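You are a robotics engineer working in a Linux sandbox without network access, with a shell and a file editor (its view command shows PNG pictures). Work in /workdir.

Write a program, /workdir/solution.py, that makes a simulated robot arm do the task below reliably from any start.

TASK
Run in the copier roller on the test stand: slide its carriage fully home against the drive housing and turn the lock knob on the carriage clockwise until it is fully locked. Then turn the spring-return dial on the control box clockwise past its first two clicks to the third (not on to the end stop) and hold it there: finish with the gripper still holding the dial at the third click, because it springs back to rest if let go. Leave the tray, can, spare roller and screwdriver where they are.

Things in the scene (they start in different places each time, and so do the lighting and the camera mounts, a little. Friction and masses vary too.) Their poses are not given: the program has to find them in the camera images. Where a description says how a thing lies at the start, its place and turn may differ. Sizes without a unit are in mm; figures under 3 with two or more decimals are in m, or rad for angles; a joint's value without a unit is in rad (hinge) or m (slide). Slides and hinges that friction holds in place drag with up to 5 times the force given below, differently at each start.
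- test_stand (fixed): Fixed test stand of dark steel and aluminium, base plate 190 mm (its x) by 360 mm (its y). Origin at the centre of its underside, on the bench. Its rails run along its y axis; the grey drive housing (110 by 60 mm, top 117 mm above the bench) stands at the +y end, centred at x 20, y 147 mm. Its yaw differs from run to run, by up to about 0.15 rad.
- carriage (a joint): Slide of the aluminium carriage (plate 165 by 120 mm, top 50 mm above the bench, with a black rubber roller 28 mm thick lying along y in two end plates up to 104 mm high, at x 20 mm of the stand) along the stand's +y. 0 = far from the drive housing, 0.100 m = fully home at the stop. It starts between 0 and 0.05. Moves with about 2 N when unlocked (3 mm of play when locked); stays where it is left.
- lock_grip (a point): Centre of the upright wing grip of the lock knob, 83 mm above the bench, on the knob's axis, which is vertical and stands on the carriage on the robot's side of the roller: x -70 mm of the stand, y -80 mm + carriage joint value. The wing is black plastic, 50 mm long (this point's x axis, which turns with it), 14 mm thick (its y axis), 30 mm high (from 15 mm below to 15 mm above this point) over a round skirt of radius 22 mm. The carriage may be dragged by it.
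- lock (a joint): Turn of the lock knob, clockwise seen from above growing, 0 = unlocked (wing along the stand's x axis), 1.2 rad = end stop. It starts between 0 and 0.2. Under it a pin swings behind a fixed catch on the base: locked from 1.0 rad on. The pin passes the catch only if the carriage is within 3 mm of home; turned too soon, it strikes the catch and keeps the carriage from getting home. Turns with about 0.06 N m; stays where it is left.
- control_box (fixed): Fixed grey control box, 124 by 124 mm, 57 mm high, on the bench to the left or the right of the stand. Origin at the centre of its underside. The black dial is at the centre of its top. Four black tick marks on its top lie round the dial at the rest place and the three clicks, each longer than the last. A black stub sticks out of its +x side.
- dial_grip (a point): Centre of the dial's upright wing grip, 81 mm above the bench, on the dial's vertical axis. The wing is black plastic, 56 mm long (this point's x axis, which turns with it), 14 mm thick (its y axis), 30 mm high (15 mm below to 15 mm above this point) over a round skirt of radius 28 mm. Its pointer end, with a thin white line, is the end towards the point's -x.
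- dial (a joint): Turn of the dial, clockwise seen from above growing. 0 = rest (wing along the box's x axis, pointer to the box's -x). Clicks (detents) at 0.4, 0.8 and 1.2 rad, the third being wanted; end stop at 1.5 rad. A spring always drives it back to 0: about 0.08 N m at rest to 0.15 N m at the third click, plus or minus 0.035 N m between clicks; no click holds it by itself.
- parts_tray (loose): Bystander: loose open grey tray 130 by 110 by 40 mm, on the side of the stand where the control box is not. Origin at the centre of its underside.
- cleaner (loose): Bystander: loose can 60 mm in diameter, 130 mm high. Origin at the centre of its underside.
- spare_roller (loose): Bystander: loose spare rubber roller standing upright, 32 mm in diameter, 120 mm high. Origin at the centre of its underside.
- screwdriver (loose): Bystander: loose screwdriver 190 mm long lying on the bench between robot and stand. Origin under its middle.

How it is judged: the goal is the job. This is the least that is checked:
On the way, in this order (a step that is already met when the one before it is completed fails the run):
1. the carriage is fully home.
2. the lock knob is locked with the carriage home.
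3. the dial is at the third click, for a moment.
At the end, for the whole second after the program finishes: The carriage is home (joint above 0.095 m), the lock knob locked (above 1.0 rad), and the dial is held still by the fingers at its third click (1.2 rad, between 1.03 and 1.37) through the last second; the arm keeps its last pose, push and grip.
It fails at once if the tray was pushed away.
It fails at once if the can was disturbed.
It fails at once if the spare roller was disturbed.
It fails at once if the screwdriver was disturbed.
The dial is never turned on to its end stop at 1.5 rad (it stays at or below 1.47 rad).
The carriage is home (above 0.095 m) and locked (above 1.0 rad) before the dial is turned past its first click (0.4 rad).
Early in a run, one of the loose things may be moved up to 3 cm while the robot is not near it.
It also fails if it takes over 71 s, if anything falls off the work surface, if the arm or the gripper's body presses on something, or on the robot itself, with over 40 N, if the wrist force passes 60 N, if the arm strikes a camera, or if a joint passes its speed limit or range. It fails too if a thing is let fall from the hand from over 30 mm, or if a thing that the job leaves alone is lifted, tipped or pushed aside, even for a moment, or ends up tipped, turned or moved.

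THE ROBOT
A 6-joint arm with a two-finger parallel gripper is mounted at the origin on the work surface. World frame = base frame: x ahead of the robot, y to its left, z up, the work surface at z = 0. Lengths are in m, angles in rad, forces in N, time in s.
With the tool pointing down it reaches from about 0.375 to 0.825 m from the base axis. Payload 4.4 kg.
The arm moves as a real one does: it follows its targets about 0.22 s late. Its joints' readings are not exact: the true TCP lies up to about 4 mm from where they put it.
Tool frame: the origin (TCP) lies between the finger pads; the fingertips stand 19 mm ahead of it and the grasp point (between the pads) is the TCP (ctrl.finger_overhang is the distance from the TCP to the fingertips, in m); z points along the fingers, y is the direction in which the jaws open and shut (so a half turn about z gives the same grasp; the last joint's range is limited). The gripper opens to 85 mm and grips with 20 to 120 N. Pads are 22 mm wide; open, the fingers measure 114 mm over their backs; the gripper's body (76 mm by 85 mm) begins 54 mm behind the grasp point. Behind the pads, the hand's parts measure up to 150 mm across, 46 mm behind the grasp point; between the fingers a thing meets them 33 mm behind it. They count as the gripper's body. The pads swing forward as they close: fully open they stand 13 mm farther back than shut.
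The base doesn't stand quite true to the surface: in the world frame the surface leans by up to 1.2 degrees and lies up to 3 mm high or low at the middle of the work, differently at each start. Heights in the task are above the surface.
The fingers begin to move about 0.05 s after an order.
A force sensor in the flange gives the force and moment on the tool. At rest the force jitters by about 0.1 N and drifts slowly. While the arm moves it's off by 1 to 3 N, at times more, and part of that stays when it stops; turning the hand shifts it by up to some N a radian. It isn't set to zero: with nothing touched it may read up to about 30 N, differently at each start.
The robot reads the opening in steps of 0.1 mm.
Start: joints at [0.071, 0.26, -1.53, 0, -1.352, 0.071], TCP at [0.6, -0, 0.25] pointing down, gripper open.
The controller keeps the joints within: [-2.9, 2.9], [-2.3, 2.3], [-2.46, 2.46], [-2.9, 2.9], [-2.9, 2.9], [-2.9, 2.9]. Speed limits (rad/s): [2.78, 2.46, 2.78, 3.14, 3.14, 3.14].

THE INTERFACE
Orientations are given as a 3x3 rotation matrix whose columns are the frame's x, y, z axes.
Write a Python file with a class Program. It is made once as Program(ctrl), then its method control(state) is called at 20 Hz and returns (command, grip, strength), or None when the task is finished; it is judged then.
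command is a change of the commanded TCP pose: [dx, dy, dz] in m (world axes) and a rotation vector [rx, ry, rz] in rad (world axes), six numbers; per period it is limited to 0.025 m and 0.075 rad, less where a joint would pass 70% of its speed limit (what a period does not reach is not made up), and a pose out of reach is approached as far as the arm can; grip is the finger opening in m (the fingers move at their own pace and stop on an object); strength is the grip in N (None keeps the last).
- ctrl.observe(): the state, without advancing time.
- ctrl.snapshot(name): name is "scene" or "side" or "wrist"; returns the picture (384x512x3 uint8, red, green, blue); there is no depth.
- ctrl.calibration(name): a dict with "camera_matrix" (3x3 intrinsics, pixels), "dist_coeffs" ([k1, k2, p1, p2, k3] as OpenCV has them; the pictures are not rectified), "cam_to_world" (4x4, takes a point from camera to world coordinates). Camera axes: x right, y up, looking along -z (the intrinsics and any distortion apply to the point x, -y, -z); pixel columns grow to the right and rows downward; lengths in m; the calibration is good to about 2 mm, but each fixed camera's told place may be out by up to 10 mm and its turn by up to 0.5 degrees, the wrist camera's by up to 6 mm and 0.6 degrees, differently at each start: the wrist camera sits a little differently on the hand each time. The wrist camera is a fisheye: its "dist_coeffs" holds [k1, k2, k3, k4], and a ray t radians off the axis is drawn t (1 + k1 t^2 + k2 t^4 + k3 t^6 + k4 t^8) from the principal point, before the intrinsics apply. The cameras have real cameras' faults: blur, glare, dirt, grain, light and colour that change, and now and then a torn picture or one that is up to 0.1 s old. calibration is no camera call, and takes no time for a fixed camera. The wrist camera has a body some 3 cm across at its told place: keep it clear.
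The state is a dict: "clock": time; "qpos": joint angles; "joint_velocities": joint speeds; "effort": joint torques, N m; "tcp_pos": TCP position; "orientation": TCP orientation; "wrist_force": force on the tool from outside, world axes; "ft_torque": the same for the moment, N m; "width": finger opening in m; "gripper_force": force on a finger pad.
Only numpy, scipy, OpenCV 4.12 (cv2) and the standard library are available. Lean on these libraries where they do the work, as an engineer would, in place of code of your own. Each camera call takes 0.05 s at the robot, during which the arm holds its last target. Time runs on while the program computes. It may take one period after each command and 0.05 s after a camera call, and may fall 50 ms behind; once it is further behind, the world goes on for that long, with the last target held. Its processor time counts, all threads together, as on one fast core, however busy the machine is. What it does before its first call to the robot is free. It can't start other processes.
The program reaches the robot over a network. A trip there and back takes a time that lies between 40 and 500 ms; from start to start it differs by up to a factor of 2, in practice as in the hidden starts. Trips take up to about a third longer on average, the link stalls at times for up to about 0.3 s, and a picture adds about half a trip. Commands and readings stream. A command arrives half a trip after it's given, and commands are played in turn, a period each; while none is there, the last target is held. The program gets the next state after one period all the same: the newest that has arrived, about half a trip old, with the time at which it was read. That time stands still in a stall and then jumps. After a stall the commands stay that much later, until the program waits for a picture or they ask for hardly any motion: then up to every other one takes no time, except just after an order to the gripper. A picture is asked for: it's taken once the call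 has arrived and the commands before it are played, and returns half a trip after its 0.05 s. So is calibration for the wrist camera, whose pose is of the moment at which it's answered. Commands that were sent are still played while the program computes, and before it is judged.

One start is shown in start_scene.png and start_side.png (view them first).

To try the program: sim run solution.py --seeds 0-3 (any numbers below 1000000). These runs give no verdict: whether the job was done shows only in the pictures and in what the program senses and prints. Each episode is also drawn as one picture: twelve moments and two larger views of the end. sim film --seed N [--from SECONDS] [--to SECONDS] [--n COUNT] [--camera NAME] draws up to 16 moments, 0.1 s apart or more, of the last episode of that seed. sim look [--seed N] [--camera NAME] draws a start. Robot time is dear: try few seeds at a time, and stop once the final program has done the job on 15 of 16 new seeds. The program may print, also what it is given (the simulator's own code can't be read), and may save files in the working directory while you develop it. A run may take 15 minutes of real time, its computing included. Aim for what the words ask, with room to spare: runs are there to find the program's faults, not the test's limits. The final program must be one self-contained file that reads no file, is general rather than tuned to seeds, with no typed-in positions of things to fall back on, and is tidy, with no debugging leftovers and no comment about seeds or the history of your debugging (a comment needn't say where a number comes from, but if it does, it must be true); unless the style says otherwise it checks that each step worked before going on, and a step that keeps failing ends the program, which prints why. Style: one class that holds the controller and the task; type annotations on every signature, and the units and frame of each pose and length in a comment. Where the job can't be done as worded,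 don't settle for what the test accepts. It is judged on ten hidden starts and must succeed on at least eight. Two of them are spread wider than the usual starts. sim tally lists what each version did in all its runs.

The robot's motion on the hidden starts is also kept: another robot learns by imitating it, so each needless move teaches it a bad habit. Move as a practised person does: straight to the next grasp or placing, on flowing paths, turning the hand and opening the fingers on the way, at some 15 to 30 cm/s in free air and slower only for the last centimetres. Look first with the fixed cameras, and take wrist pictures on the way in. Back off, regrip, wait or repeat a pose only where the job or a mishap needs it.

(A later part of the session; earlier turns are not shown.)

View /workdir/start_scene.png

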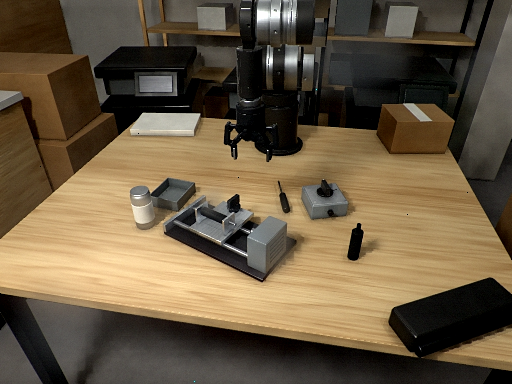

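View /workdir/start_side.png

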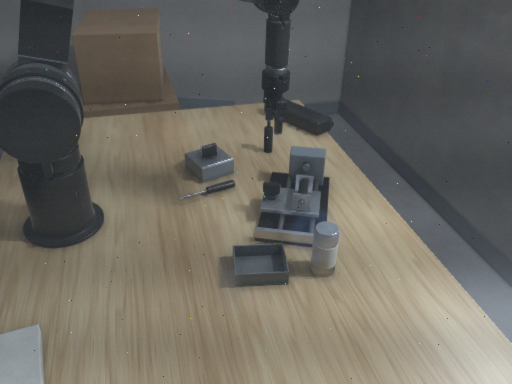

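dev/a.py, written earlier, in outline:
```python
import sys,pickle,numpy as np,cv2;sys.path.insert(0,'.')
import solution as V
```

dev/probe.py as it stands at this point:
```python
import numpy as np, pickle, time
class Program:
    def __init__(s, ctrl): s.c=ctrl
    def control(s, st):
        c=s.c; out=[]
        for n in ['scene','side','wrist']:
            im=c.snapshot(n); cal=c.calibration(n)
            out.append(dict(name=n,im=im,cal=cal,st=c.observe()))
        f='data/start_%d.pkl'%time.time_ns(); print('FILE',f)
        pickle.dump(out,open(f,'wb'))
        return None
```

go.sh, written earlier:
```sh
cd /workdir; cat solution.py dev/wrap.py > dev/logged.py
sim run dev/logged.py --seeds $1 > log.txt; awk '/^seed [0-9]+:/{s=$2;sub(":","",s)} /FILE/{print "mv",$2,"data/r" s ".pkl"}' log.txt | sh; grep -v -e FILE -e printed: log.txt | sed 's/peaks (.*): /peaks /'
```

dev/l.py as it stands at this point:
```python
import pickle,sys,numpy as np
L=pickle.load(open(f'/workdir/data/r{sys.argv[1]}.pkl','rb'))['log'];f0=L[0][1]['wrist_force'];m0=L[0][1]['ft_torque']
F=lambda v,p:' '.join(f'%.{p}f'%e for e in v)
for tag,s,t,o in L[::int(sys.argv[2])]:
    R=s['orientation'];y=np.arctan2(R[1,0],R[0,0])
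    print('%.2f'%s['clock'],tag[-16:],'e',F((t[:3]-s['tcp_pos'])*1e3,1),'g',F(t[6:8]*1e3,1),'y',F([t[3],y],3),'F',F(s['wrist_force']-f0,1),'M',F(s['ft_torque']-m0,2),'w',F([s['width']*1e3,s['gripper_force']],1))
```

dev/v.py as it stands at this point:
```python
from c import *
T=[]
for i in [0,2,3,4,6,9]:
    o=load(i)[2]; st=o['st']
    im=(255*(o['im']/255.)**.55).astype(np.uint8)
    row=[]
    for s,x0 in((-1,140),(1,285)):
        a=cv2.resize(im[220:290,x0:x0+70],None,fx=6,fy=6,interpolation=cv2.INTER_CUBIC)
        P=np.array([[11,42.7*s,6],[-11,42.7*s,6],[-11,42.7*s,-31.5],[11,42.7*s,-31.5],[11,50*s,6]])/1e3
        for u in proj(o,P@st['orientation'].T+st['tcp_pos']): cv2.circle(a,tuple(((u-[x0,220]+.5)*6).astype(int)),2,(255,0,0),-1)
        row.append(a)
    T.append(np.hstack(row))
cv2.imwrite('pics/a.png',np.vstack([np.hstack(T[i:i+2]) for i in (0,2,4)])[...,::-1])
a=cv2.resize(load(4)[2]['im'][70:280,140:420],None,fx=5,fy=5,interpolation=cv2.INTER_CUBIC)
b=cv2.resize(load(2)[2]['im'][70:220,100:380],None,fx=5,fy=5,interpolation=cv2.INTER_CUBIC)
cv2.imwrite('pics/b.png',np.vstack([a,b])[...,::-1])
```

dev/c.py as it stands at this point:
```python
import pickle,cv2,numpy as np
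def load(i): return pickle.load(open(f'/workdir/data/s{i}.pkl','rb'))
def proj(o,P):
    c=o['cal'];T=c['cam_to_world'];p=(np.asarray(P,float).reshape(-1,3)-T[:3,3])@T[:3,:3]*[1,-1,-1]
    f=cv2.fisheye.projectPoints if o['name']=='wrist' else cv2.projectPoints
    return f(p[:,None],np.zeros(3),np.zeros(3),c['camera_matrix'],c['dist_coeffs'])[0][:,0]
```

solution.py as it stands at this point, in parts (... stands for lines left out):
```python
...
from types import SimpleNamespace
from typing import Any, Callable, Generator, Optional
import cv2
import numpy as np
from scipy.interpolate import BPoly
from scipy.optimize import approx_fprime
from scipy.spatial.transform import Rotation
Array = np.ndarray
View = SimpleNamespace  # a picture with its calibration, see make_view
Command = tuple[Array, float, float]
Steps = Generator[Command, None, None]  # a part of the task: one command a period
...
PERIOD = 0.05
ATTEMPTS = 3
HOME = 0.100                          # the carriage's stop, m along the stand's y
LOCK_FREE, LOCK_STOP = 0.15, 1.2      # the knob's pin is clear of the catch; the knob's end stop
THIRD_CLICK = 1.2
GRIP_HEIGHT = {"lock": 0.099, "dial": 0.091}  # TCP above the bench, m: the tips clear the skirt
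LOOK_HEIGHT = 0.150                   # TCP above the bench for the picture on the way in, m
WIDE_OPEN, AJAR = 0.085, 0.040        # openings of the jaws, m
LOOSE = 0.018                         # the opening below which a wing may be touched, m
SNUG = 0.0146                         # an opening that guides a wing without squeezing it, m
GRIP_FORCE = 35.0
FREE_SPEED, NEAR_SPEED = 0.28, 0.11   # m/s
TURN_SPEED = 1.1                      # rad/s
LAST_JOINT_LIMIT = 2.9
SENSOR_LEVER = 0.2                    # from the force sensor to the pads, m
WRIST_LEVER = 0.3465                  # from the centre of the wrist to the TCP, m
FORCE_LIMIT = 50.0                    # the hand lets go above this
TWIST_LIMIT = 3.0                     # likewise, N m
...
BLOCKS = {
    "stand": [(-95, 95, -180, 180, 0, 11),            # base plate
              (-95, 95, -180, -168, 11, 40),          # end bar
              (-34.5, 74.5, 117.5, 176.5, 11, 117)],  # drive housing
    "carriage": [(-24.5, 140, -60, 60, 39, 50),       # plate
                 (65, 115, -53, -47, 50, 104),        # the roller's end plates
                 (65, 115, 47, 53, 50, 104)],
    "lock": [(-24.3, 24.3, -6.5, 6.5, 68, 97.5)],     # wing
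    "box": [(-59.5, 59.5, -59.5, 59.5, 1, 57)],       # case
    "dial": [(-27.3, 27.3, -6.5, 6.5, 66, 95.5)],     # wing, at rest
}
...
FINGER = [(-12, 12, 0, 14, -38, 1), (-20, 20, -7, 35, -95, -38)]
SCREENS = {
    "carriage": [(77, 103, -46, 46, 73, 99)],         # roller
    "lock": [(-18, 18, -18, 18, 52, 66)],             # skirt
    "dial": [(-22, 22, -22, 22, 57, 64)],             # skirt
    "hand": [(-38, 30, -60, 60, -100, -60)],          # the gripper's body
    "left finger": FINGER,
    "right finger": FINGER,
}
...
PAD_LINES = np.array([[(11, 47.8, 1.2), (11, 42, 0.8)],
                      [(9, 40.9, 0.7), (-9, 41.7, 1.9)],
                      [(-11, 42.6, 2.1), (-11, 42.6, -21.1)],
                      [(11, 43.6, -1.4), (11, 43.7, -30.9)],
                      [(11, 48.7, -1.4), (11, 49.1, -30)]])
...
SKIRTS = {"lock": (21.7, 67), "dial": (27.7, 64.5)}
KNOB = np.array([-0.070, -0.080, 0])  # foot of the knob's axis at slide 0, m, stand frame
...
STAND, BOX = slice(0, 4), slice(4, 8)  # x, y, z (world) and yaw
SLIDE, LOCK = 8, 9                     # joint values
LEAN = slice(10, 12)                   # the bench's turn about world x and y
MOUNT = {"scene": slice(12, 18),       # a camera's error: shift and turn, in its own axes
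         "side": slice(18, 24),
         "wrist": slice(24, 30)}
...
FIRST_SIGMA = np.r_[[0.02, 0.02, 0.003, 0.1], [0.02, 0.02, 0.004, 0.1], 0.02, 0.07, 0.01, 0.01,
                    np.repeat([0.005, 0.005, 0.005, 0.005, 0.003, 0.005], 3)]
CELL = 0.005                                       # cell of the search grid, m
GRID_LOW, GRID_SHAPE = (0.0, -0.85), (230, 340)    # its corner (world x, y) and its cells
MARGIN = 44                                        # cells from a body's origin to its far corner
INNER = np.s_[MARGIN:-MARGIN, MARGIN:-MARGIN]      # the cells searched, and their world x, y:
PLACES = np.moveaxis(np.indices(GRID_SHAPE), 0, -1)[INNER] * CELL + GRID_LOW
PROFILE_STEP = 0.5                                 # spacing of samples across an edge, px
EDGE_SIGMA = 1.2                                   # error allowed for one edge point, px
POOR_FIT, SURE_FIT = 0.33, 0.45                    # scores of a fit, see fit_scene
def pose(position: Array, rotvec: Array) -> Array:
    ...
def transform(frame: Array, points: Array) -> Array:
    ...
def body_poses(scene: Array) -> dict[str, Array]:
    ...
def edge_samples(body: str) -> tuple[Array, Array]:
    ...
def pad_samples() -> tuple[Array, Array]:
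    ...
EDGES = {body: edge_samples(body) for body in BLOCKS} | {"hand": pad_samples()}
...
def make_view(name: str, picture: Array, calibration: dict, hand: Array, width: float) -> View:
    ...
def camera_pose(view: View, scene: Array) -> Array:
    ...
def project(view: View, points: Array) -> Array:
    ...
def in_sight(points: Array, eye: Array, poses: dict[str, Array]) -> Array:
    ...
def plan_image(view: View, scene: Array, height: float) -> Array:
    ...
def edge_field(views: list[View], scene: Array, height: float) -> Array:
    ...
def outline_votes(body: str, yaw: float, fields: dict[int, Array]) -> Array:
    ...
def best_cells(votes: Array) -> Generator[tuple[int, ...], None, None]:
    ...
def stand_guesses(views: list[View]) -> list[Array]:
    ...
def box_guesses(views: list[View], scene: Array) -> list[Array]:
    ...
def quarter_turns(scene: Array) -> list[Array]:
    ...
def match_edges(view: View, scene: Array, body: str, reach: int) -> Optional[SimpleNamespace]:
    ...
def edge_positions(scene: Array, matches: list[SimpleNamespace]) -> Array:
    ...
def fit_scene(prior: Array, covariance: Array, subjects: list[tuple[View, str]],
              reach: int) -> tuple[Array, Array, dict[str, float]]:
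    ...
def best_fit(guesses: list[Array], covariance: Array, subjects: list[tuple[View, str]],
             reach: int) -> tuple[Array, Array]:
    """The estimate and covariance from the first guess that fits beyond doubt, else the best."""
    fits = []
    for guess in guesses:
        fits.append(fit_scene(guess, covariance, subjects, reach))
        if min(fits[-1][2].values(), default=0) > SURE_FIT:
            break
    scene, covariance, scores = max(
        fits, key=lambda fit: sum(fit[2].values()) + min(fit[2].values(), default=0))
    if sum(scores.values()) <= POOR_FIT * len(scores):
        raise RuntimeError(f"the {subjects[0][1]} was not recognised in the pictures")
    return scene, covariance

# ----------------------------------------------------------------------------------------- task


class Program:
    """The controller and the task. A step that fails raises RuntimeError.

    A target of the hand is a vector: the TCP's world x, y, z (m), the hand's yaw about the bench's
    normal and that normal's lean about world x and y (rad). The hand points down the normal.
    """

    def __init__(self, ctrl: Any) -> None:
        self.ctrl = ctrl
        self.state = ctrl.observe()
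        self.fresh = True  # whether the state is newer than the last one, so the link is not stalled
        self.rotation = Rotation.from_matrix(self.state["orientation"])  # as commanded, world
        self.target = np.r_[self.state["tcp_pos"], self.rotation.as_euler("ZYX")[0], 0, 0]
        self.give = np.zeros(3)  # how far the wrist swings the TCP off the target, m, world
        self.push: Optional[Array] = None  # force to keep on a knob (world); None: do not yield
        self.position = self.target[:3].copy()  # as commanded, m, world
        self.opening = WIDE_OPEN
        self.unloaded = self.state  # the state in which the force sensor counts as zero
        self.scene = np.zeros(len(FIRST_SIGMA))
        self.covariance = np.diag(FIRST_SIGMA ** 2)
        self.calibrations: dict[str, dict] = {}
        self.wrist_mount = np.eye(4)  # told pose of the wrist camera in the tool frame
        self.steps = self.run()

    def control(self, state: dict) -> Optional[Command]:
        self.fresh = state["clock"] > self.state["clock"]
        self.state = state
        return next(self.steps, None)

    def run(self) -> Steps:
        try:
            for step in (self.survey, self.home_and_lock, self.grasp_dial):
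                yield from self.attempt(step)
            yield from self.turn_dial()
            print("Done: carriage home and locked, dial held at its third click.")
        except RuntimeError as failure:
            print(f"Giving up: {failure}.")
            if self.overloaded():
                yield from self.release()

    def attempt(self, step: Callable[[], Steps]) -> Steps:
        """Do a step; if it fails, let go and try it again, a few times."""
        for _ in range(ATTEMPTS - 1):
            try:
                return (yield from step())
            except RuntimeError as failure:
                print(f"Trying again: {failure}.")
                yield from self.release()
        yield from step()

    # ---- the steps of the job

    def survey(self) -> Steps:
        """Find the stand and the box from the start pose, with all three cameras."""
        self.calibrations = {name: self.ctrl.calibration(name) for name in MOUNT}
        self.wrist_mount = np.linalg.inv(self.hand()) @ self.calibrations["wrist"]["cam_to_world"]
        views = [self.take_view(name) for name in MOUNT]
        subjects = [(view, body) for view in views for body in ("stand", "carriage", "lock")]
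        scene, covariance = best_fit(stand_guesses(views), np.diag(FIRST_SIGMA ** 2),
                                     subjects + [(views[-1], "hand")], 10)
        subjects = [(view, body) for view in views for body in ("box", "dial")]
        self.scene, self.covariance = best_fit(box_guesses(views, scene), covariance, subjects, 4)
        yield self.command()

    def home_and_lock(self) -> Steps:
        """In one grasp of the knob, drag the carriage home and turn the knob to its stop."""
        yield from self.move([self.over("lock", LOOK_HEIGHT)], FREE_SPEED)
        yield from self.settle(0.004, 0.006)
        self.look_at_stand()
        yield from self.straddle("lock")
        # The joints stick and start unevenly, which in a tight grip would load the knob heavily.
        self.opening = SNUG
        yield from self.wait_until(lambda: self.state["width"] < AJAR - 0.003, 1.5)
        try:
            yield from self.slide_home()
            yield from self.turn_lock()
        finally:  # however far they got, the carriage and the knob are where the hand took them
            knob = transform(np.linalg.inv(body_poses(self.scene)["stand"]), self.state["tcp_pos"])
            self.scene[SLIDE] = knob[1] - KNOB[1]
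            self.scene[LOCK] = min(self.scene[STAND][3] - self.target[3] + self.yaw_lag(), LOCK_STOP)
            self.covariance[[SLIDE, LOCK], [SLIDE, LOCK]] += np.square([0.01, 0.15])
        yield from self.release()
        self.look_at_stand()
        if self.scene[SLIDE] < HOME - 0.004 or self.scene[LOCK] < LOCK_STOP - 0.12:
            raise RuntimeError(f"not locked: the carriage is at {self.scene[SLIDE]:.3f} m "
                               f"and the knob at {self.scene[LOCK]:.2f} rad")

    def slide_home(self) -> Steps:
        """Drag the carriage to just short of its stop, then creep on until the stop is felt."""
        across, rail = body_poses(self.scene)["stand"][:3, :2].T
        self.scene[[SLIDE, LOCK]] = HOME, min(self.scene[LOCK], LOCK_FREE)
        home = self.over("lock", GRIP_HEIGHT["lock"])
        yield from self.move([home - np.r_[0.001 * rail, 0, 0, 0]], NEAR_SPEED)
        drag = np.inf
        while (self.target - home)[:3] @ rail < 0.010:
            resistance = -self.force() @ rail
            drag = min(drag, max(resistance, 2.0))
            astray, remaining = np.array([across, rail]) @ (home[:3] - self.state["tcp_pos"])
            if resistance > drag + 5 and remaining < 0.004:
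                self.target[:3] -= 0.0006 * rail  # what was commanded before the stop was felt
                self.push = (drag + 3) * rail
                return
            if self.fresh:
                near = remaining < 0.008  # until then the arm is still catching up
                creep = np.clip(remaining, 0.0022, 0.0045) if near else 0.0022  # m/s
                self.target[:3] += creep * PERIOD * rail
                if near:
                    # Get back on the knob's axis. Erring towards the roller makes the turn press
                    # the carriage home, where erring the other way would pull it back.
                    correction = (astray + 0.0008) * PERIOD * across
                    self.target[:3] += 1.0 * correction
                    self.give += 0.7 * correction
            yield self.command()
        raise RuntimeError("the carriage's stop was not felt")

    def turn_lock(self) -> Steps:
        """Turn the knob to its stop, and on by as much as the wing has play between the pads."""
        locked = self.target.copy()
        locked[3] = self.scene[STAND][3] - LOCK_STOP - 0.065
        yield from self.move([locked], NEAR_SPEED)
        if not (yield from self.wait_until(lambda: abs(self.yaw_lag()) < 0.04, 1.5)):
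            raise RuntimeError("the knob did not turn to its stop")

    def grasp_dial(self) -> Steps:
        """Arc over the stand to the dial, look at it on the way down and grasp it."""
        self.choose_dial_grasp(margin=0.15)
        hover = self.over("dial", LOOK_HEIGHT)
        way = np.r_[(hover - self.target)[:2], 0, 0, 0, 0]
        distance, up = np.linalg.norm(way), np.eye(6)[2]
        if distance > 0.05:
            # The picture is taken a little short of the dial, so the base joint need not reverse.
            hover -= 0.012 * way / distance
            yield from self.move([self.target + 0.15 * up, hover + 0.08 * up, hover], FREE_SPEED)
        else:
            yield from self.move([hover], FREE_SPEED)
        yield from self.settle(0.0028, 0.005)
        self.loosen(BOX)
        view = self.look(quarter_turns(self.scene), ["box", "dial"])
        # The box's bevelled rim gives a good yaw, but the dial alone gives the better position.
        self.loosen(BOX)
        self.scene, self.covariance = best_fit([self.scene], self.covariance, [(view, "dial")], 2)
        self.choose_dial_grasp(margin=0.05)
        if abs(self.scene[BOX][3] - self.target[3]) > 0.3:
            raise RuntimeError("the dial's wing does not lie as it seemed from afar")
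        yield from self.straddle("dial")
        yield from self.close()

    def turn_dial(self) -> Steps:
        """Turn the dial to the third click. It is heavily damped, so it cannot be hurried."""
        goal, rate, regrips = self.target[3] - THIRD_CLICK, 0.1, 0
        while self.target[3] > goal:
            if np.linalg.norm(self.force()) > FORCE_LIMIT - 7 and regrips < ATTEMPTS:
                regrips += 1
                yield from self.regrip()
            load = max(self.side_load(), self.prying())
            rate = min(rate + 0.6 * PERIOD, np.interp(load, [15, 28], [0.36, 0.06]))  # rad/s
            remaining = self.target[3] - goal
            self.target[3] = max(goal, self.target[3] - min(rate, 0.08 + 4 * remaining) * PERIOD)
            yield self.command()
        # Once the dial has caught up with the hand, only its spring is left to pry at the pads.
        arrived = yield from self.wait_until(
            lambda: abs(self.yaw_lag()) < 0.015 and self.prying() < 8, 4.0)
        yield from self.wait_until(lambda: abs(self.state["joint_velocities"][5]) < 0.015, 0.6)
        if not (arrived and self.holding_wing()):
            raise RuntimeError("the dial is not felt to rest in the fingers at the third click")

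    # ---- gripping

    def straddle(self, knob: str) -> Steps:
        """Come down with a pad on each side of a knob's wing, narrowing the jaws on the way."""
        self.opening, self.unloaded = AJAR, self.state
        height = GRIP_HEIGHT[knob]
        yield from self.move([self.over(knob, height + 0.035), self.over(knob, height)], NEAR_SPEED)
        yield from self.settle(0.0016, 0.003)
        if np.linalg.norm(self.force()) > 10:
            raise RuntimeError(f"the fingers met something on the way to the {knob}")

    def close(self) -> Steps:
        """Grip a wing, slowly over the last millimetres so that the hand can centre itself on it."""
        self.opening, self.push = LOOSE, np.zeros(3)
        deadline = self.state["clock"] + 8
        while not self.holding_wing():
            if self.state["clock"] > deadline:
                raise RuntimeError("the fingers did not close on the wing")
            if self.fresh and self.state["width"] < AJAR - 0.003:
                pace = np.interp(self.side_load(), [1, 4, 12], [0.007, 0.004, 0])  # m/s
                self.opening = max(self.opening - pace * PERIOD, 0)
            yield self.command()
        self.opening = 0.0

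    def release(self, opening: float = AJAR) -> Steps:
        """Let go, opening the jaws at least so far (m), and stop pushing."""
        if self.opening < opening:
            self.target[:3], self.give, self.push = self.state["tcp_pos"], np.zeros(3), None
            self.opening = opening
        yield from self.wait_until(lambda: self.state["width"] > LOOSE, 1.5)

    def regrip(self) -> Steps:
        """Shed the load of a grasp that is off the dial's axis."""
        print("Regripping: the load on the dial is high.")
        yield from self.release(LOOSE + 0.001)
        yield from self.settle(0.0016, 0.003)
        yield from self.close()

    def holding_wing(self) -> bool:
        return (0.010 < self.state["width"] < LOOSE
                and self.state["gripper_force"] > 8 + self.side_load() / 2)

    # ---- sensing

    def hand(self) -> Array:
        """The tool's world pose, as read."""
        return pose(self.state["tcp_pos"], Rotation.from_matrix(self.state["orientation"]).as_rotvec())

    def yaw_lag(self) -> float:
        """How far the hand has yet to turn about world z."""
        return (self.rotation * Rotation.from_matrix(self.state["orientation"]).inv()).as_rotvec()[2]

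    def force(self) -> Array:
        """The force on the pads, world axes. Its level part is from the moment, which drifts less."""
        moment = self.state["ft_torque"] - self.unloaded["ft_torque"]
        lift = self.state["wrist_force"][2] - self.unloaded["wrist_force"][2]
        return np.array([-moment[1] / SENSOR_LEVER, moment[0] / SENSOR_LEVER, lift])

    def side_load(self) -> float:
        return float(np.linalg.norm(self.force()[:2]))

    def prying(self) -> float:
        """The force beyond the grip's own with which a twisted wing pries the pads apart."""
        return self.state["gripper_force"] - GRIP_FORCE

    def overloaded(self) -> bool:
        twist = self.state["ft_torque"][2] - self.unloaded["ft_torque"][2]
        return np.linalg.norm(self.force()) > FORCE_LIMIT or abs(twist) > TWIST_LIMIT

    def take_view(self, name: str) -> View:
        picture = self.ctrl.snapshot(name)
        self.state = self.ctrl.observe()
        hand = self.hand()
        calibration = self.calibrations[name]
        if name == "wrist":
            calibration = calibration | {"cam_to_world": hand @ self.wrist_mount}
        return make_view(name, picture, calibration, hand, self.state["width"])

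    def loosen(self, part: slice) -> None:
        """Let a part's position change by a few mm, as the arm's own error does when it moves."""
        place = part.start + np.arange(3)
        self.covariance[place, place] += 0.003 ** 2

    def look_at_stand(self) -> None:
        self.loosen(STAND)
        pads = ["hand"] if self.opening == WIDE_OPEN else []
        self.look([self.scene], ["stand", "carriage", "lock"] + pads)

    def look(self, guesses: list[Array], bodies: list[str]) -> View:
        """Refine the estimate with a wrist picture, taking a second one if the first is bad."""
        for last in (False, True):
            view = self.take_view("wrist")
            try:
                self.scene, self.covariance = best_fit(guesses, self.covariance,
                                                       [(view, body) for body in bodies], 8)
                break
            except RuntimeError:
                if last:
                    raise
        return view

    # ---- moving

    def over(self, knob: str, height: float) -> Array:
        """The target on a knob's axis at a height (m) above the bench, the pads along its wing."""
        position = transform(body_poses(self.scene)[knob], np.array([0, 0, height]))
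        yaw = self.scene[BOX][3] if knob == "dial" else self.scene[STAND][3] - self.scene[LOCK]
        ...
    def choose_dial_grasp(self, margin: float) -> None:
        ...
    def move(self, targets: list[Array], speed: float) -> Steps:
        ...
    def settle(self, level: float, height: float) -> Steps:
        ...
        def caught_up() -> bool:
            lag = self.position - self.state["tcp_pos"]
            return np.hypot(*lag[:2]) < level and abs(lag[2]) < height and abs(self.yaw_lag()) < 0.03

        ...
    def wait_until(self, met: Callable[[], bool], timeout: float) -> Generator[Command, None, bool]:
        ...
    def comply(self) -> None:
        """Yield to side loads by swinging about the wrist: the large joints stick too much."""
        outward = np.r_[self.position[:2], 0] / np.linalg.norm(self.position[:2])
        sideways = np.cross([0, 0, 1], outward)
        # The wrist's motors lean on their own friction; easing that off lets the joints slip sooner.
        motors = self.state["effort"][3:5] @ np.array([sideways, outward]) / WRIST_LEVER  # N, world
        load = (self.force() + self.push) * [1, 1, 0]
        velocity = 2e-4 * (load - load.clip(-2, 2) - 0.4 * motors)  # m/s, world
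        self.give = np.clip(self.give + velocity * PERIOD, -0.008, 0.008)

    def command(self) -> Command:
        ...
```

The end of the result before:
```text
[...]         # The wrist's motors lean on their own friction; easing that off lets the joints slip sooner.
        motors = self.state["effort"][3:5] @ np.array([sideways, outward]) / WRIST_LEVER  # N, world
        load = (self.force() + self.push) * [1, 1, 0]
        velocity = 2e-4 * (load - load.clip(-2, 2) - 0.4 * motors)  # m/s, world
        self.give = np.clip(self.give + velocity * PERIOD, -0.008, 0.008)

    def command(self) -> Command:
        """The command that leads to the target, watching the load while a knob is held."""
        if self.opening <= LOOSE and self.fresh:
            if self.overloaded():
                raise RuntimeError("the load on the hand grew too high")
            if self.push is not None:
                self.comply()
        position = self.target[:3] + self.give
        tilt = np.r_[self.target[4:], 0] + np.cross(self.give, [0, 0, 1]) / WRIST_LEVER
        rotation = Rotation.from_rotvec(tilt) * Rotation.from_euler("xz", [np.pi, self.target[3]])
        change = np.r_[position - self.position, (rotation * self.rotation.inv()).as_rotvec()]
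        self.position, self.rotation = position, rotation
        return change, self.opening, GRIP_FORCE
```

```bash
cd /workdir; python3 - <<'E'
s=open('solution.py').read()
def rep(a,b):
    global s
    assert s.count(a)==1,a
    s=s.replace(a,b)
def cut(a,b,t):
    global s
    i=s.index(a);j=s.index(b,i) if b else len(s);s=s[:i]+t+s[j:]
rep('whether the state is newer than the last one, so the link is not stalled','False while the link stalls and the state stands still')
rep('''            self.scene[LOCK] = min(self.scene[STAND][3] - self.target[3] + self.yaw_lag(), LOCK_STOP)''','''            self.scene[LOCK] = min(self.scene[STAND][3] - self.yaw(), LOCK_STOP)''')
rep('slowly over the last millimetres so that the hand can centre itself on it.','slowly over the last millimetres so that the hand can centre itself.')
cut('    def hand(self)','        moment = ','''    def hand(self) -> Array:
        """The tool's world pose, as read."""
        return np.r_[np.c_[self.state["orientation"], self.state["tcp_pos"]], [[0, 0, 0, 1]]]

    def yaw_lag(self) -> float:
        """How far the hand has yet to turn about world z."""
        lag = self.rotation * Rotation.from_matrix(self.state["orientation"]).inv()
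        return lag.as_rotvec()[2]

    def yaw(self) -> float:
        """The hand's world yaw as read, not wrapped."""
        return self.target[3] - self.yaw_lag()

    def force(self) -> Array:
        """The force on the pads, world axes; x and y come from the moment, which drifts less."""
''')
rep('''            return np.hypot(*lag[:2]) < level and abs(lag[2]) < height and abs(self.yaw_lag()) < 0.03''','''            return (np.hypot(*lag[:2]) < level and abs(lag[2]) < height
                    and abs(self.yaw_lag()) < 0.03)''')
rep("lean on their own friction; easing that off lets the joints slip sooner.","lean on their own friction; easing them lets the joints slip sooner.")
rep('+= 1.0 * correction','+= correction')
rep('+ pads)','+ pads, doubt=0.006)')
rep('["box", "dial"])\n        # The box','["box", "dial"], doubt=0.0032)\n        # The box')
cut('    def look(self','    # ---- moving','''    def look(self, guesses: list[Array], bodies: list[str], doubt: float) -> View:
        """Refine the estimate with a wrist picture.

        A picture can be torn or old, so a second one replaces a first that does not fit or that
        moves a part by more than doubt (m) in world x or y.
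        """
        for last in (False, True):
            view = self.take_view("wrist")
            try:
                fit = best_fit(guesses, self.covariance, [(view, body) for body in bodies], 8)
            except RuntimeError:
                if last:
                    raise
                continue
            change = fit[0] - self.scene
            if np.abs([change[STAND][:2], change[BOX][:2]]).max() < doubt:
                break
        self.scene, self.covariance = fit
        return view

''')
cut('        if self.scene[SLIDE] < HOME - 0.004','    def slide_home','''        seen = f"carriage at {self.scene[SLIDE]:.4f} m, knob at {self.scene[LOCK]:.2f} rad"
        if self.scene[SLIDE] < HOME - 0.004 or self.scene[LOCK] < LOCK_STOP - 0.12:
            raise RuntimeError(f"not home and locked ({seen})")
        print(f"Home and locked: {seen}.")

''')
rep('print("Done: carriage home and locked, dial held at its third click.")','print(f"Done: holding the dial at {self.scene[BOX][3] - self.yaw():.2f} rad.")')
open('solution.py','w').write(s)
E
awk 'length>100{print FNR": "length}' solution.py; sim run solution.py --seeds 100-103 | grep -v printed: | sed 's/peaks (.*): /peaks /'
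```

```text
seed 100: ran (21.31 s, 0.38 s of it while the program computed)
  peaks {'wrist_N': 18.73, 'joint_speed': 0.34}
    Home and locked: carriage at 0.1005 m, knob at 1.21 rad.
    Done: holding the dial at 1.20 rad.
seed 101: ran (21.56 s, 0.78 s of it while the program computed)
  peaks {'wrist_N': 33.54, 'joint_speed': 0.34}
    Home and locked: carriage at 0.1006 m, knob at 1.21 rad.
    Done: holding the dial at 1.20 rad.
seed 102: stopped at 4.70 s: the force at the wrist passed 60 N (4.7 s, 0.74 s of it while the program computed)
  peaks {'wrist_N': 65.2, 'joint_speed': 0.21}
seed 103: ran (22.44 s, 0.45 s of it while the program computed)
  peaks {'wrist_N': 30.76, 'joint_speed': 0.33}
    Home and locked: carriage at 0.1004 m, knob at 1.22 rad.
    Done: holding the dial at 1.19 rad.
seed 100 drawn, picture: /workdir/pics/film_37_100.png
seed 101 drawn, picture: /workdir/pics/film_37_101.png
seed 102 drawn, picture: /workdir/pics/film_37_102.png
seed 103 drawn, picture: /workdir/pics/film_37_103.png
4 run
```

```bash
cd /workdir; sed -i 's/%4==0/%2==0/' dev/wrap.py; sh dev/go.sh 102; python3 dev/l.py 102 2 | tail -14; cat > dev/f.py <<'E'
from a import *
D=pickle.load(open(f'data/r{sys.argv[1]}.pkl','rb'))
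for n,p,x,q in D['fits']: print(n,x[:12]*1e3,x[24:]*1e3,{b:round(float(q[b]),2) for b in sorted(q)})
T=[draw(a[1],V.make_view(*a),x,2,(0,340,50,470)) for a in D['views'][:4]]
cv2.imwrite('pics/a.png',np.vstack([np.hstack(T[:2]),np.hstack(T[2:])])[...,::-1])
E
python3 dev/f.py 102
```

View /workdir/pics/a.png

```text
seed 102: stopped at 4.70 s: the force at the wrist passed 60 N (4.7 s, 0.74 s of it while the program computed)
  peaks {'wrist_N': 65.2, 'joint_speed': 0.21}
seed 102 drawn, picture: /workdir/pics/film_38_102.png
1 run
2.99 ettle/wait_until e -17.7 -17.8 -12.9 g 0.0 0.0 y -0.459 -0.404 F 0.5 -0.3 0.8 M -0.02 0.04 0.02 w 85.0 0.0
3.07 ettle/wait_until e -9.4 -10.3 -7.6 g 0.0 0.0 y -0.459 -0.428 F -0.9 -0.2 0.6 M -0.02 0.04 0.03 w 85.0 0.0
3.17 ettle/wait_until e -3.5 -4.4 -3.5 g 0.0 0.0 y -0.459 -0.448 F 0.2 0.7 1.1 M -0.00 0.02 0.03 w 85.0 0.0
3.29 ck/straddle/move e -2.4 -2.2 -2.1 g 0.0 0.0 y -0.459 -0.455 F 0.8 0.7 -0.0 M 0.00 0.01 0.02 w 85.0 0.0
3.62 ck/straddle/move e -0.9 -0.8 -2.1 g 0.0 0.0 y -0.459 -0.458 F 0.5 0.2 0.7 M 0.01 -0.00 0.01 w 85.0 0.0
3.77 ck/straddle/move e -1.5 -1.0 -7.2 g 0.0 0.0 y -0.460 -0.459 F 0.2 0.9 0.6 M 0.02 -0.01 0.03 w 83.6 0.0
3.86 ck/straddle/move e -2.6 -1.4 -16.3 g 0.0 0.0 y -0.460 -0.459 F 0.1 0.3 0.5 M 0.02 0.00 0.02 w 71.7 0.0
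3.96 ck/straddle/move e -3.6 -1.7 -26.7 g 0.0 0.0 y -0.460 -0.460 F 0.6 0.9 0.5 M 0.01 -0.00 0.02 w 57.3 0.0
4.07 ck/straddle/move e -4.4 -1.5 -36.1 g 0.0 0.0 y -0.461 -0.460 F -0.4 0.7 1.2 M 0.01 -0.01 0.02 w 41.2 0.0
4.11 ck/straddle/move e -4.7 -1.2 -44.3 g 0.0 0.0 y -0.461 -0.461 F 0.3 0.3 0.4 M 0.02 0.01 0.02 w 40.0 0.0
4.26 ck/straddle/move e -4.4 -0.1 -41.5 g 0.0 0.0 y -0.461 -0.462 F 0.3 1.2 2.1 M 0.02 -0.00 0.01 w 40.0 0.0
4.36 ck/straddle/move e -2.3 -0.0 -32.7 g 0.0 0.0 y -0.461 -0.461 F 1.9 0.6 0.4 M 0.01 0.00 0.02 w 40.0 0.0
4.45 ettle/wait_until e -0.2 -0.2 -23.9 g 0.0 0.0 y -0.461 -0.461 F -0.8 -0.7 -0.2 M 0.02 0.02 0.02 w 40.0 0.0
4.57 ettle/wait_until e -0.2 0.0 -14.7 g 0.0 0.0 y -0.461 -0.461 F -0.1 1.4 0.2 M 0.01 -0.02 0.03 w 40.0 0.0
3 [ 532.7 -125.1   -1.2 -402.7    0.     0.     0.     0.    26.7   58.2   -0.     6.6] [ 0.6 -4.9  3.6 -0.8  4.   1.9] {'carriage': 0.5, 'hand': 0.75, 'lock': 0.48, 'stand': 0.57}
3 [ 532.8 -124.4   -0.8 -403.1  423.5 -442.8   -0.8 -368.5   26.8   56.3   -0.6    5.2] [ 1.2 -5.   3.5 -0.2  7.5 -0.4] {'box': 0.37, 'dial': 0.35}
3 [ 532.5 -125.6   -1.2 -402.2  423.2 -442.1   -3.  1187.2   26.8   55.9   -0.4    5.9] [ 0.5 -4.8  3.6 -1.8  2.6  0.3] {'box': 0.35, 'dial': 0.23}
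3 [ 533.3 -124.7    0.3 -402.4  489.6  313.9   -6.4  -31.6   26.7   57.4    0.6    7.6] [ 0.2 -4.7  3.6 -1.8  2.1  4.3] {'box': 0.3, 'dial': 0.14}
3 [  533.2  -124.9    -0.1  -402.7   496.    310.3    -3.7 -1569.4    26.8    57.8    -0.2     7.4] [ 0.2 -4.7  3.6 -1.6  2.3  4.1] {'box': 0.32, 'dial': 0.14}
3 [ 533.2 -125.1   -0.9 -403.   635.3  346.9   -3.2  466.6   26.9   58.5   -0.9    6.9] [ 0.4 -4.9  3.7 -0.3  3.5  3.7] {'box': 0.15, 'dial': 0.19}
3 [  532.8  -125.2    -1.1  -402.6   635.1   334.2     1.7 -1051.9    26.7    58.1    -0.7     6.9] [ 0.5 -4.9  3.5 -0.8  3.2  2. ] {'box': 0.12, 'dial': 0.17}
3 [ 532.5 -125.2   -2.  -402.6  654.3 -232.7    4.  -398.1   26.6   58.6   -0.4    6.1] [ 0.6 -4.8  3.5 -1.   4.3  2.5] {'box': 0.22, 'dial': 0.14}
3 [ 532.3 -125.2   -3.2 -402.1  651.8 -236.8   13.9 1172.9   26.5   60.     0.6    6.7] [ 0.9 -4.8  3.3 -1.1  5.9  2.1] {'box': 0.24, 'dial': 0.14}
4 [ 529.2 -126.3   -3.8 -403.9  423.2 -443.2   -1.1 -368.6   26.7   56.7   -0.4    5. ] [ 1.3 -4.9  4.  -0.7  7.8 -0.1] {'carriage': 0.25, 'hand': 0.73, 'lock': 0.11, 'stand': 0.23}
```

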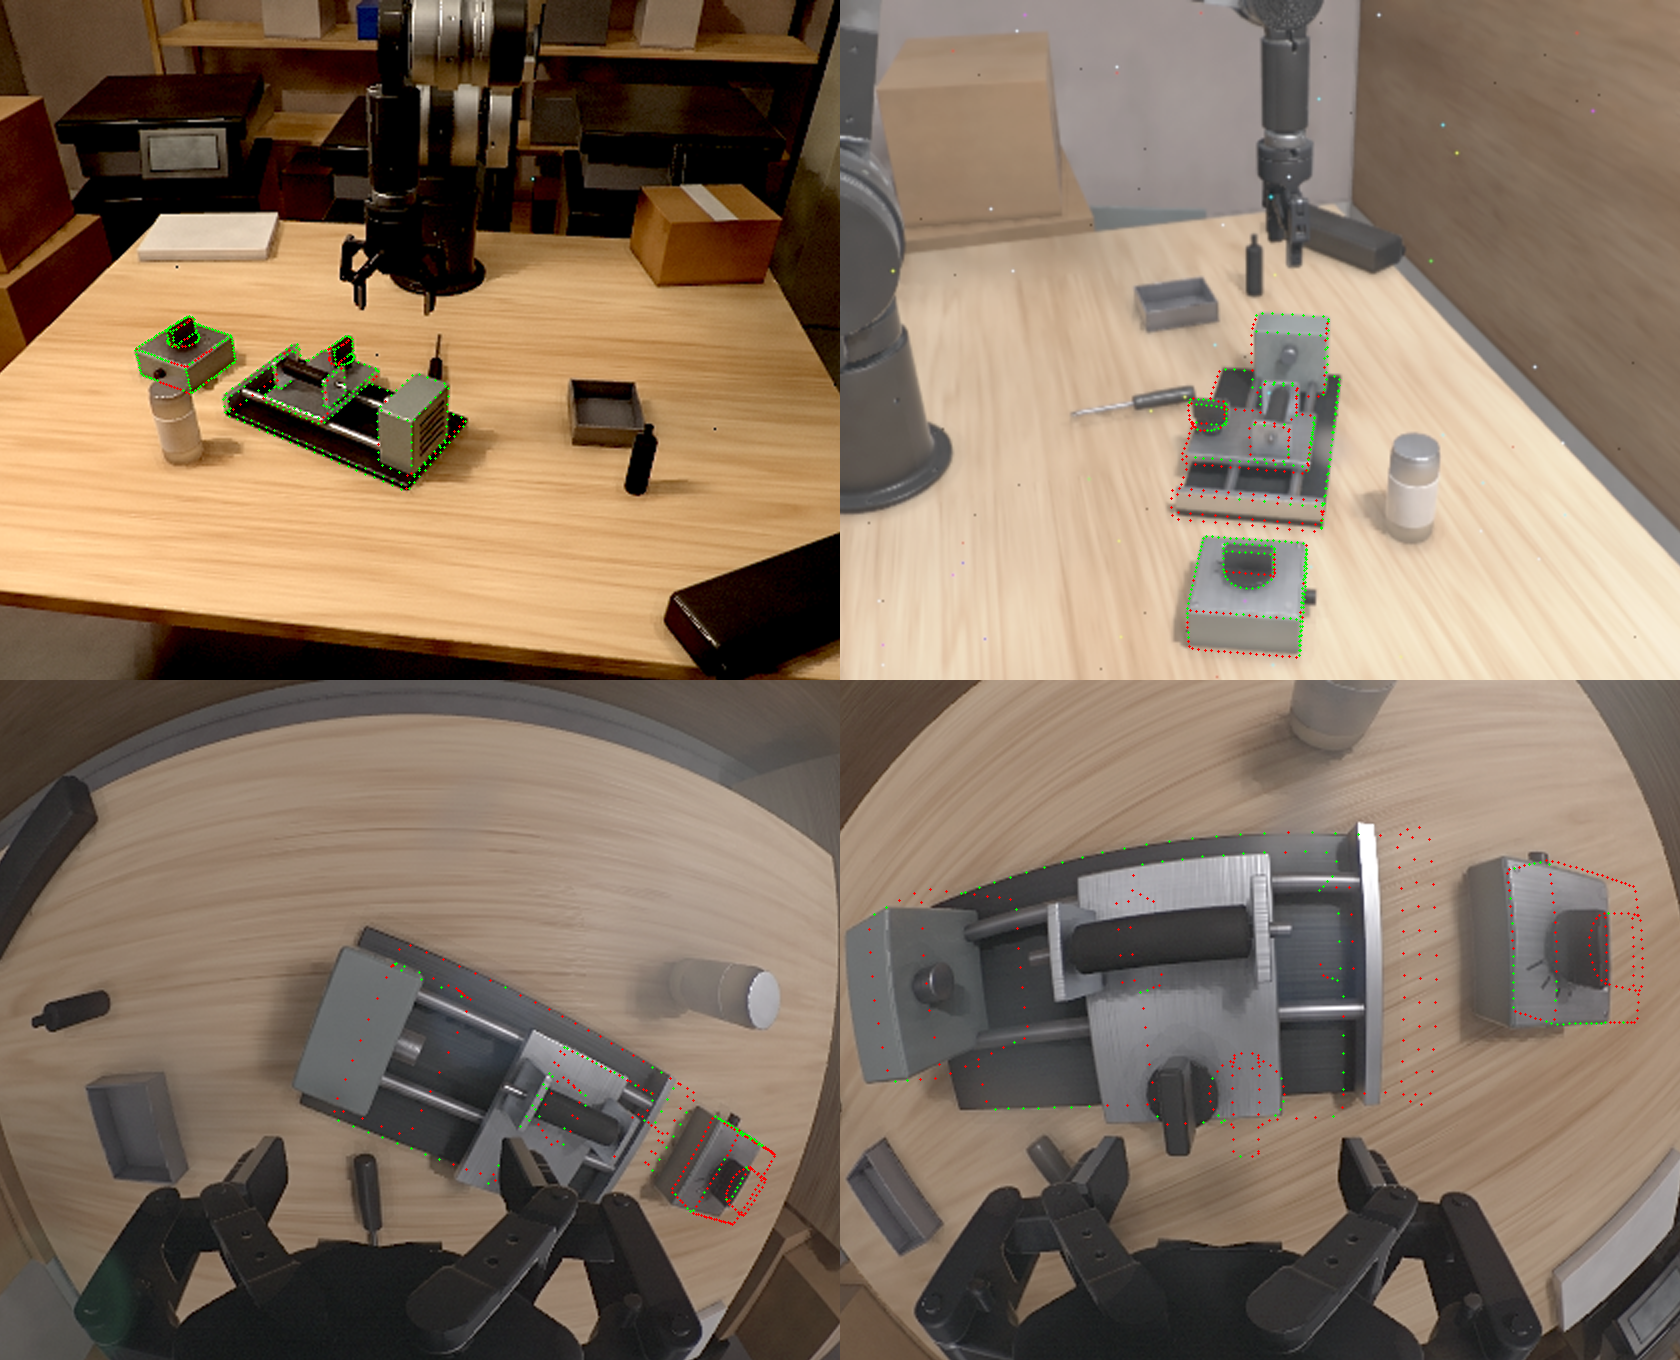

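```bash
cd /workdir; cp data/r102.pkl data/bad102.pkl; python3 - <<'E'
import pickle,numpy as np
np.set_printoptions(precision=1,suppress=True,linewidth=200)
f=pickle.load(open('data/r102.pkl','rb'))['fits'][0];print(f[1][:10]*1e3,f[2][12:24]*1e3)
E
sim run dev/probe.py --seeds 12-31 > log.txt; awk '/^seed.*ran/{s=$2;sub(":","",s)} /FILE/{print "mv",$2,"data/s" s ".pkl"}' log.txt | sh
cat > dev/t2.py <<'E'
from a import *
import time;cv2.setNumThreads(1)
def get(i):
    if i==102: A=pickle.load(open('data/bad102.pkl','rb'))['views'][:3]
    else:
        A=[]
        for o in pickle.load(open(f'data/s{i}.pkl','rb'))[:3]:
            H=np.eye(4);H[:3,:3]=o['st']['orientation'];H[:3,3]=o['st']['tcp_pos'];A.append((o['name'],o['im'],o['cal'],H,.085))
    return A,[V.make_view(*a) for a in A]
S=lambda vs,bs:[(v,b) for v in vs for b in bs];B3=['stand','carriage','lock'];C0=np.diag(V.FIRST_SIGMA**2)
if __name__=='__main__':
  for i in [102,*range(32)]:
    A,vs=get(i);G=V.stand_guesses(vs);F=[V.fit_scene(g,C0,S(vs[:2],B3),10) for g in G];k=int(np.argmax([sum(f[2].values()) for f in F]))
    x,C,q=V.fit_scene(F[k][0],F[k][1],S(vs[2:],B3+['hand']),12)
    FB=[V.fit_scene(g,C,S(vs,['box','dial']),4) for g in V.box_guesses(vs,x)];sb=[sum(f[2].values())+min(f[2].values()) for f in FB];j=int(np.argmax(sb))
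    print(i,'guess err',[int(np.linalg.norm((g-x)[:2])*1e3) for g in G],'fit err',[int(np.linalg.norm((f[0]-x)[[0,1,8]])*1e3) for f in F],[round(float(min(f[2].values())),2) for f in F],'wrist',[round(float(q[b]),2) for b in sorted(q)],'sig %.1f'%abs(x/V.FIRST_SIGMA)[10:].max(),'box',j,[round(float(FB[j][2][b]),2) for b in('box','dial')],'gap %.2f'%(sb[j]-sorted(sb)[-2]),x[[0,1,3,8,9,4,5,7]].round(2).tolist())
E
OMP_NUM_THREADS=1 python3 dev/t2.py
```

```text
[ 540.  -115.     0.  -420.     0.     0.     0.     0.     7.5  100. ] [-9.2  2.6  3.7  5.8 12.6 -3.7 -3.5 -2.5 10.1 -0.3  3.   1.6]
102 guess err [20, 144, 269, 88] fit err [9, 154, 234, 110] [0.47, 0.12, 0.14, 0.27] wrist [0.63, 0.75, 0.57] sig 1.8 box 0 [0.52, 0.52] gap 0.59 [0.54, -0.09, -0.4, 0.03, 0.07, 0.0, 0.0, 0.0]
0 guess err [14, 42, 319, 377] fit err [6, 53, 291, 385] [0.53, 0.36, 0.19, 0.27] wrist [0.6, 0.8, 0.65, 0.59] sig 1.3 box 0 [0.48, 0.57] gap 0.30 [0.62, 0.08, 0.36, 0.02, 0.18, 0.0, 0.0, 0.0]
1 guess err [5, 418, 373, 421] fit err [4, 423, 395, 420] [0.55, 0.13, 0.08, 0.12] wrist [0.62, 0.75, 0.34, 0.54] sig 1.2 box 0 [0.51, 0.52] gap 0.45 [0.51, 0.15, 0.39, 0.04, 0.13, 0.0, 0.0, 0.0]
2 guess err [4, 395, 48, 42] fit err [2, 400, 65, 23] [0.58, 0.17, 0.13, 0.3] wrist [0.62, 0.77, 0.63, 0.53] sig 1.3 box 0 [0.55, 0.58] gap 0.42 [0.68, 0.02, -0.14, 0.05, 0.07, 0.0, 0.0, 0.0]
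3 guess err [7, 40, 109, 61] fit err [1, 6, 110, 83] [0.59, 0.48, 0.11, 0.32] wrist [0.7, 0.72, 0.65, 0.62] sig 1.4 box 0 [0.54, 0.65] gap 0.40 [0.62, 0.08, 0.06, 0.04, 0.07, 0.0, 0.0, 0.0]
4 guess err [13, 399, 52, 456] fit err [4, 379, 7, 490] [0.55, 0.17, 0.54, 0.13] wrist [0.63, 0.83, 0.63, 0.56] sig 1.3 box 0 [0.5, 0.61] gap 0.44 [0.66, -0.05, 0.14, 0.02, 0.08, 0.0, 0.0, 0.0]
5 guess err [16, 125, 41, 501] fit err [7, 149, 2, 520] [0.55, 0.23, 0.54, 0.16] wrist [0.64, 0.84, 0.74, 0.65] sig 2.0 box 1 [0.61, 0.56] gap 0.32 [0.7, -0.04, -0.3, 0.04, 0.04, 0.0, 0.0, 0.0]
6 guess err [11, 200, 41, 49] fit err [5, 196, 2, 8] [0.57, 0.18, 0.57, 0.57] wrist [0.57, 0.7, 0.51, 0.49] sig 1.4 box 0 [0.54, 0.57] gap 0.52 [0.61, 0.0, 0.36, 0.03, 0.04, 0.0, 0.0, 0.0]
7 guess err [5, 36, 300, 363] fit err [5, 10, 299, 374] [0.57, 0.43, 0.15, 0.16] wrist [0.6, 0.74, 0.56] sig 0.9 box 0 [0.44, 0.54] gap 0.38 [0.5, 0.11, -0.19, 0.03, 0.1, 0.0, 0.0, 0.0]
8 guess err [20, 555, 61, 196] fit err [6, 531, 55, 186] [0.6, 0.09, 0.27, 0.17] wrist [0.58, 0.67, 0.47, 0.57] sig 0.9 box 0 [0.47, 0.57] gap 0.43 [0.51, -0.0, -0.3, 0.01, 0.07, 0.0, 0.0, 0.0]
9 guess err [20, 120, 180, 285] fit err [9, 92, 178, 272] [0.52, 0.11, 0.14, 0.14] wrist [0.57, 0.78, 0.57, 0.55] sig 2.0 box 0 [0.53, 0.58] gap 0.45 [0.71, -0.08, -0.36, 0.05, 0.1, 0.0, 0.0, 0.0]
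10 guess err [1, 373, 48, 485] fit err [7, 372, 12, 489] [0.55, 0.16, 0.36, 0.03] wrist [0.64, 0.81, 0.51, 0.58] sig 1.1 box 0 [0.51, 0.5] gap 0.45 [0.58, -0.04, -0.03, 0.02, 0.08, 0.0, 0.0, 0.0]
11 guess err [6, 41, 362, 49] fit err [4, 14, 360, 37] [0.59, 0.46, 0.15, 0.4] wrist [0.6, 0.81, 0.57, 0.52] sig 0.9 box 2 [0.44, 0.59] gap 0.37 [0.49, 0.1, 0.0, 0.03, 0.05, 0.0, 0.0, 0.0]
12 guess err [6, 43, 46, 98] fit err [3, 29, 28, 69] [0.51, 0.39, 0.32, 0.23] wrist [0.67, 0.83, 0.54] sig 1.5 box 0 [0.55, 0.65] gap 0.51 [0.48, 0.14, -0.11, 0.05, 0.11, 0.0, 0.0, 0.0]
13 guess err [10, 117, 263, 93] fit err [7, 120, 244, 150] [0.58, 0.21, 0.16, 0.23] wrist [0.58, 0.82, 0.68, 0.61] sig 1.8 box 0 [0.5, 0.62] gap 0.51 [0.69, -0.02, -0.47, 0.05, 0.02, 0.0, 0.0, 0.0]
14 guess err [8, 61, 47, 49] fit err [5, 83, 19, 54] [0.58, 0.34, 0.31, 0.3] wrist [0.65, 0.74, 0.59, 0.58] sig 1.1 box 0 [0.48, 0.55] gap 0.38 [0.71, 0.05, -0.05, 0.0, 0.05, 0.0, 0.0, 0.0]
15 guess err [13, 301, 150, 41] fit err [4, 307, 146, 25] [0.53, 0.16, 0.11, 0.22] wrist [0.57, 0.71, 0.59, 0.56] sig 2.0 box 0 [0.53, 0.51] gap 0.40 [0.56, -0.01, -0.45, 0.04, 0.09, 0.0, 0.0, 0.0]
16 guess err [12, 111, 100, 104] fit err [1, 133, 124, 95] [0.52, 0.16, 0.23, 0.18] wrist [0.59, 0.77, 0.52, 0.63] sig 1.1 box 0 [0.43, 0.51] gap 0.40 [0.65, -0.03, -0.44, 0.02, 0.12, 0.0, 0.0, 0.0]
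17 guess err [11, 51, 49, 226] fit err [2, 23, 25, 209] [0.51, 0.22, 0.25, 0.07] wrist [0.64, 0.83, 0.69, 0.58] sig 1.7 box 0 [0.48, 0.56] gap 0.30 [0.64, -0.07, -0.01, 0.04, 0.09, 0.0, 0.0, 0.0]
18 guess err [3, 121, 371, 392] fit err [5, 117, 360, 367] [0.55, 0.16, 0.11, 0.13] wrist [0.58, 0.77, 0.62, 0.59] sig 1.1 box 0 [0.55, 0.53] gap 0.63 [0.64, 0.1, -0.3, 0.01, 0.07, 0.0, 0.0, 0.0]
19 guess err [9, 196, 37, 54] fit err [4, 181, 1, 41] [0.55, 0.13, 0.56, 0.38] wrist [0.64, 0.81, 0.55, 0.64] sig 1.3 box 0 [0.51, 0.62] gap 0.41 [0.59, -0.06, -0.01, 0.03, 0.1, 0.0, 0.0, 0.0]
20 guess err [8, 308, 48, 370] fit err [2, 307, 4, 351] [0.51, 0.09, 0.5, 0.15] wrist [0.69, 0.84, 0.68, 0.63] sig 1.4 box 2 [0.5, 0.51] gap 0.38 [0.63, 0.05, 0.25, 0.03, 0.1, 0.0, 0.0, 0.0]
21 guess err [20, 217, 60, 108] fit err [1, 194, 105, 100] [0.55, 0.21, 0.26, 0.16] wrist [0.58, 0.78, 0.55, 0.65] sig 1.0 box 0 [0.5, 0.5] gap 0.35 [0.57, -0.07, 0.01, 0.02, 0.1, 0.0, 0.0, 0.0]
22 guess err [14, 267, 105, 47] fit err [9, 236, 64, 26] [0.58, 0.14, 0.14, 0.2] wrist [0.67, 0.81, 0.56, 0.62] sig 1.8 box 1 [0.56, 0.58] gap 0.38 [0.66, -0.04, -0.31, 0.02, 0.11, 0.0, 0.0, 0.0]
23 guess err [22, 80, 107, 122] fit err [7, 77, 131, 152] [0.55, 0.14, 0.2, 0.12] wrist [0.57, 0.77, 0.59, 0.55] sig 1.6 box 0 [0.58, 0.56] gap 0.46 [0.71, 0.01, -0.33, 0.0, 0.12, 0.0, 0.0, 0.0]
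24 guess err [7, 34, 45, 191] fit err [4, 8, 2, 192] [0.57, 0.57, 0.56, 0.08] wrist [0.51, 0.73, 0.52, 0.59] sig 1.9 box 0 [0.51, 0.6] gap 0.50 [0.53, 0.07, 0.15, 0.04, 0.13, 0.0, 0.0, 0.0]
25 guess err [3, 90, 51, 124] fit err [2, 115, 2, 133] [0.55, 0.22, 0.55, 0.2] wrist [0.66, 0.77, 0.67, 0.55] sig 1.6 box 0 [0.49, 0.55] gap 0.42 [0.64, 0.03, -0.32, 0.03, 0.1, 0.0, 0.0, 0.0]
26 guess err [2, 39, 61, 134] fit err [3, 7, 61, 170] [0.55, 0.36, 0.17, 0.13] wrist [0.58, 0.65, 0.47, 0.49] sig 0.9 box 0 [0.56, 0.57] gap 0.53 [0.7, 0.04, -0.1, 0.01, 0.11, 0.0, 0.0, 0.0]
27 guess err [3, 44, 50, 362] fit err [4, 7, 7, 349] [0.46, 0.27, 0.45, 0.11] wrist [0.52, 0.7, 0.53, 0.48] sig 1.2 box 0 [0.33, 0.55] gap 0.40 [0.52, 0.07, -0.11, 0.03, 0.05, 0.0, 0.0, 0.0]
28 guess err [7, 47, 40, 109] fit err [7, 9, 84, 89] [0.55, 0.46, 0.32, 0.08] wrist [0.5, 0.7, 0.43, 0.44] sig 1.3 box 0 [0.53, 0.54] gap 0.45 [0.68, -0.06, 0.1, 0.04, 0.1, 0.0, 0.0, 0.0]
29 guess err [17, 39, 110, 126] fit err [5, 3, 147, 143] [0.46, 0.45, 0.21, 0.16] wrist [0.59, 0.79, 0.63, 0.6] sig 1.6 box 0 [0.49, 0.58] gap 0.42 [0.64, -0.12, -0.21, 0.05, 0.1, 0.0, 0.0, 0.0]
30 guess err [5, 44, 50, 212] fit err [2, 3, 15, 202] [0.57, 0.55, 0.39, 0.2] wrist [0.67, 0.77, 0.6] sig 1.4 box 2 [0.48, 0.53] gap 0.40 [0.51, -0.08, 0.25, 0.01, 0.13, 0.0, 0.0, 0.0]
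31 guess err [17, 42, 474, 363] fit err [8, 23, 480, 349] [0.56, 0.22, 0.09, 0.15] wrist [0.64, 0.78, 0.4, 0.57] sig 1.4 box 0 [0.45, 0.65] gap 0.42 [0.71, -0.03, -0.2, 0.05, 0.08, 0.0, 0.0, 0.0]
```

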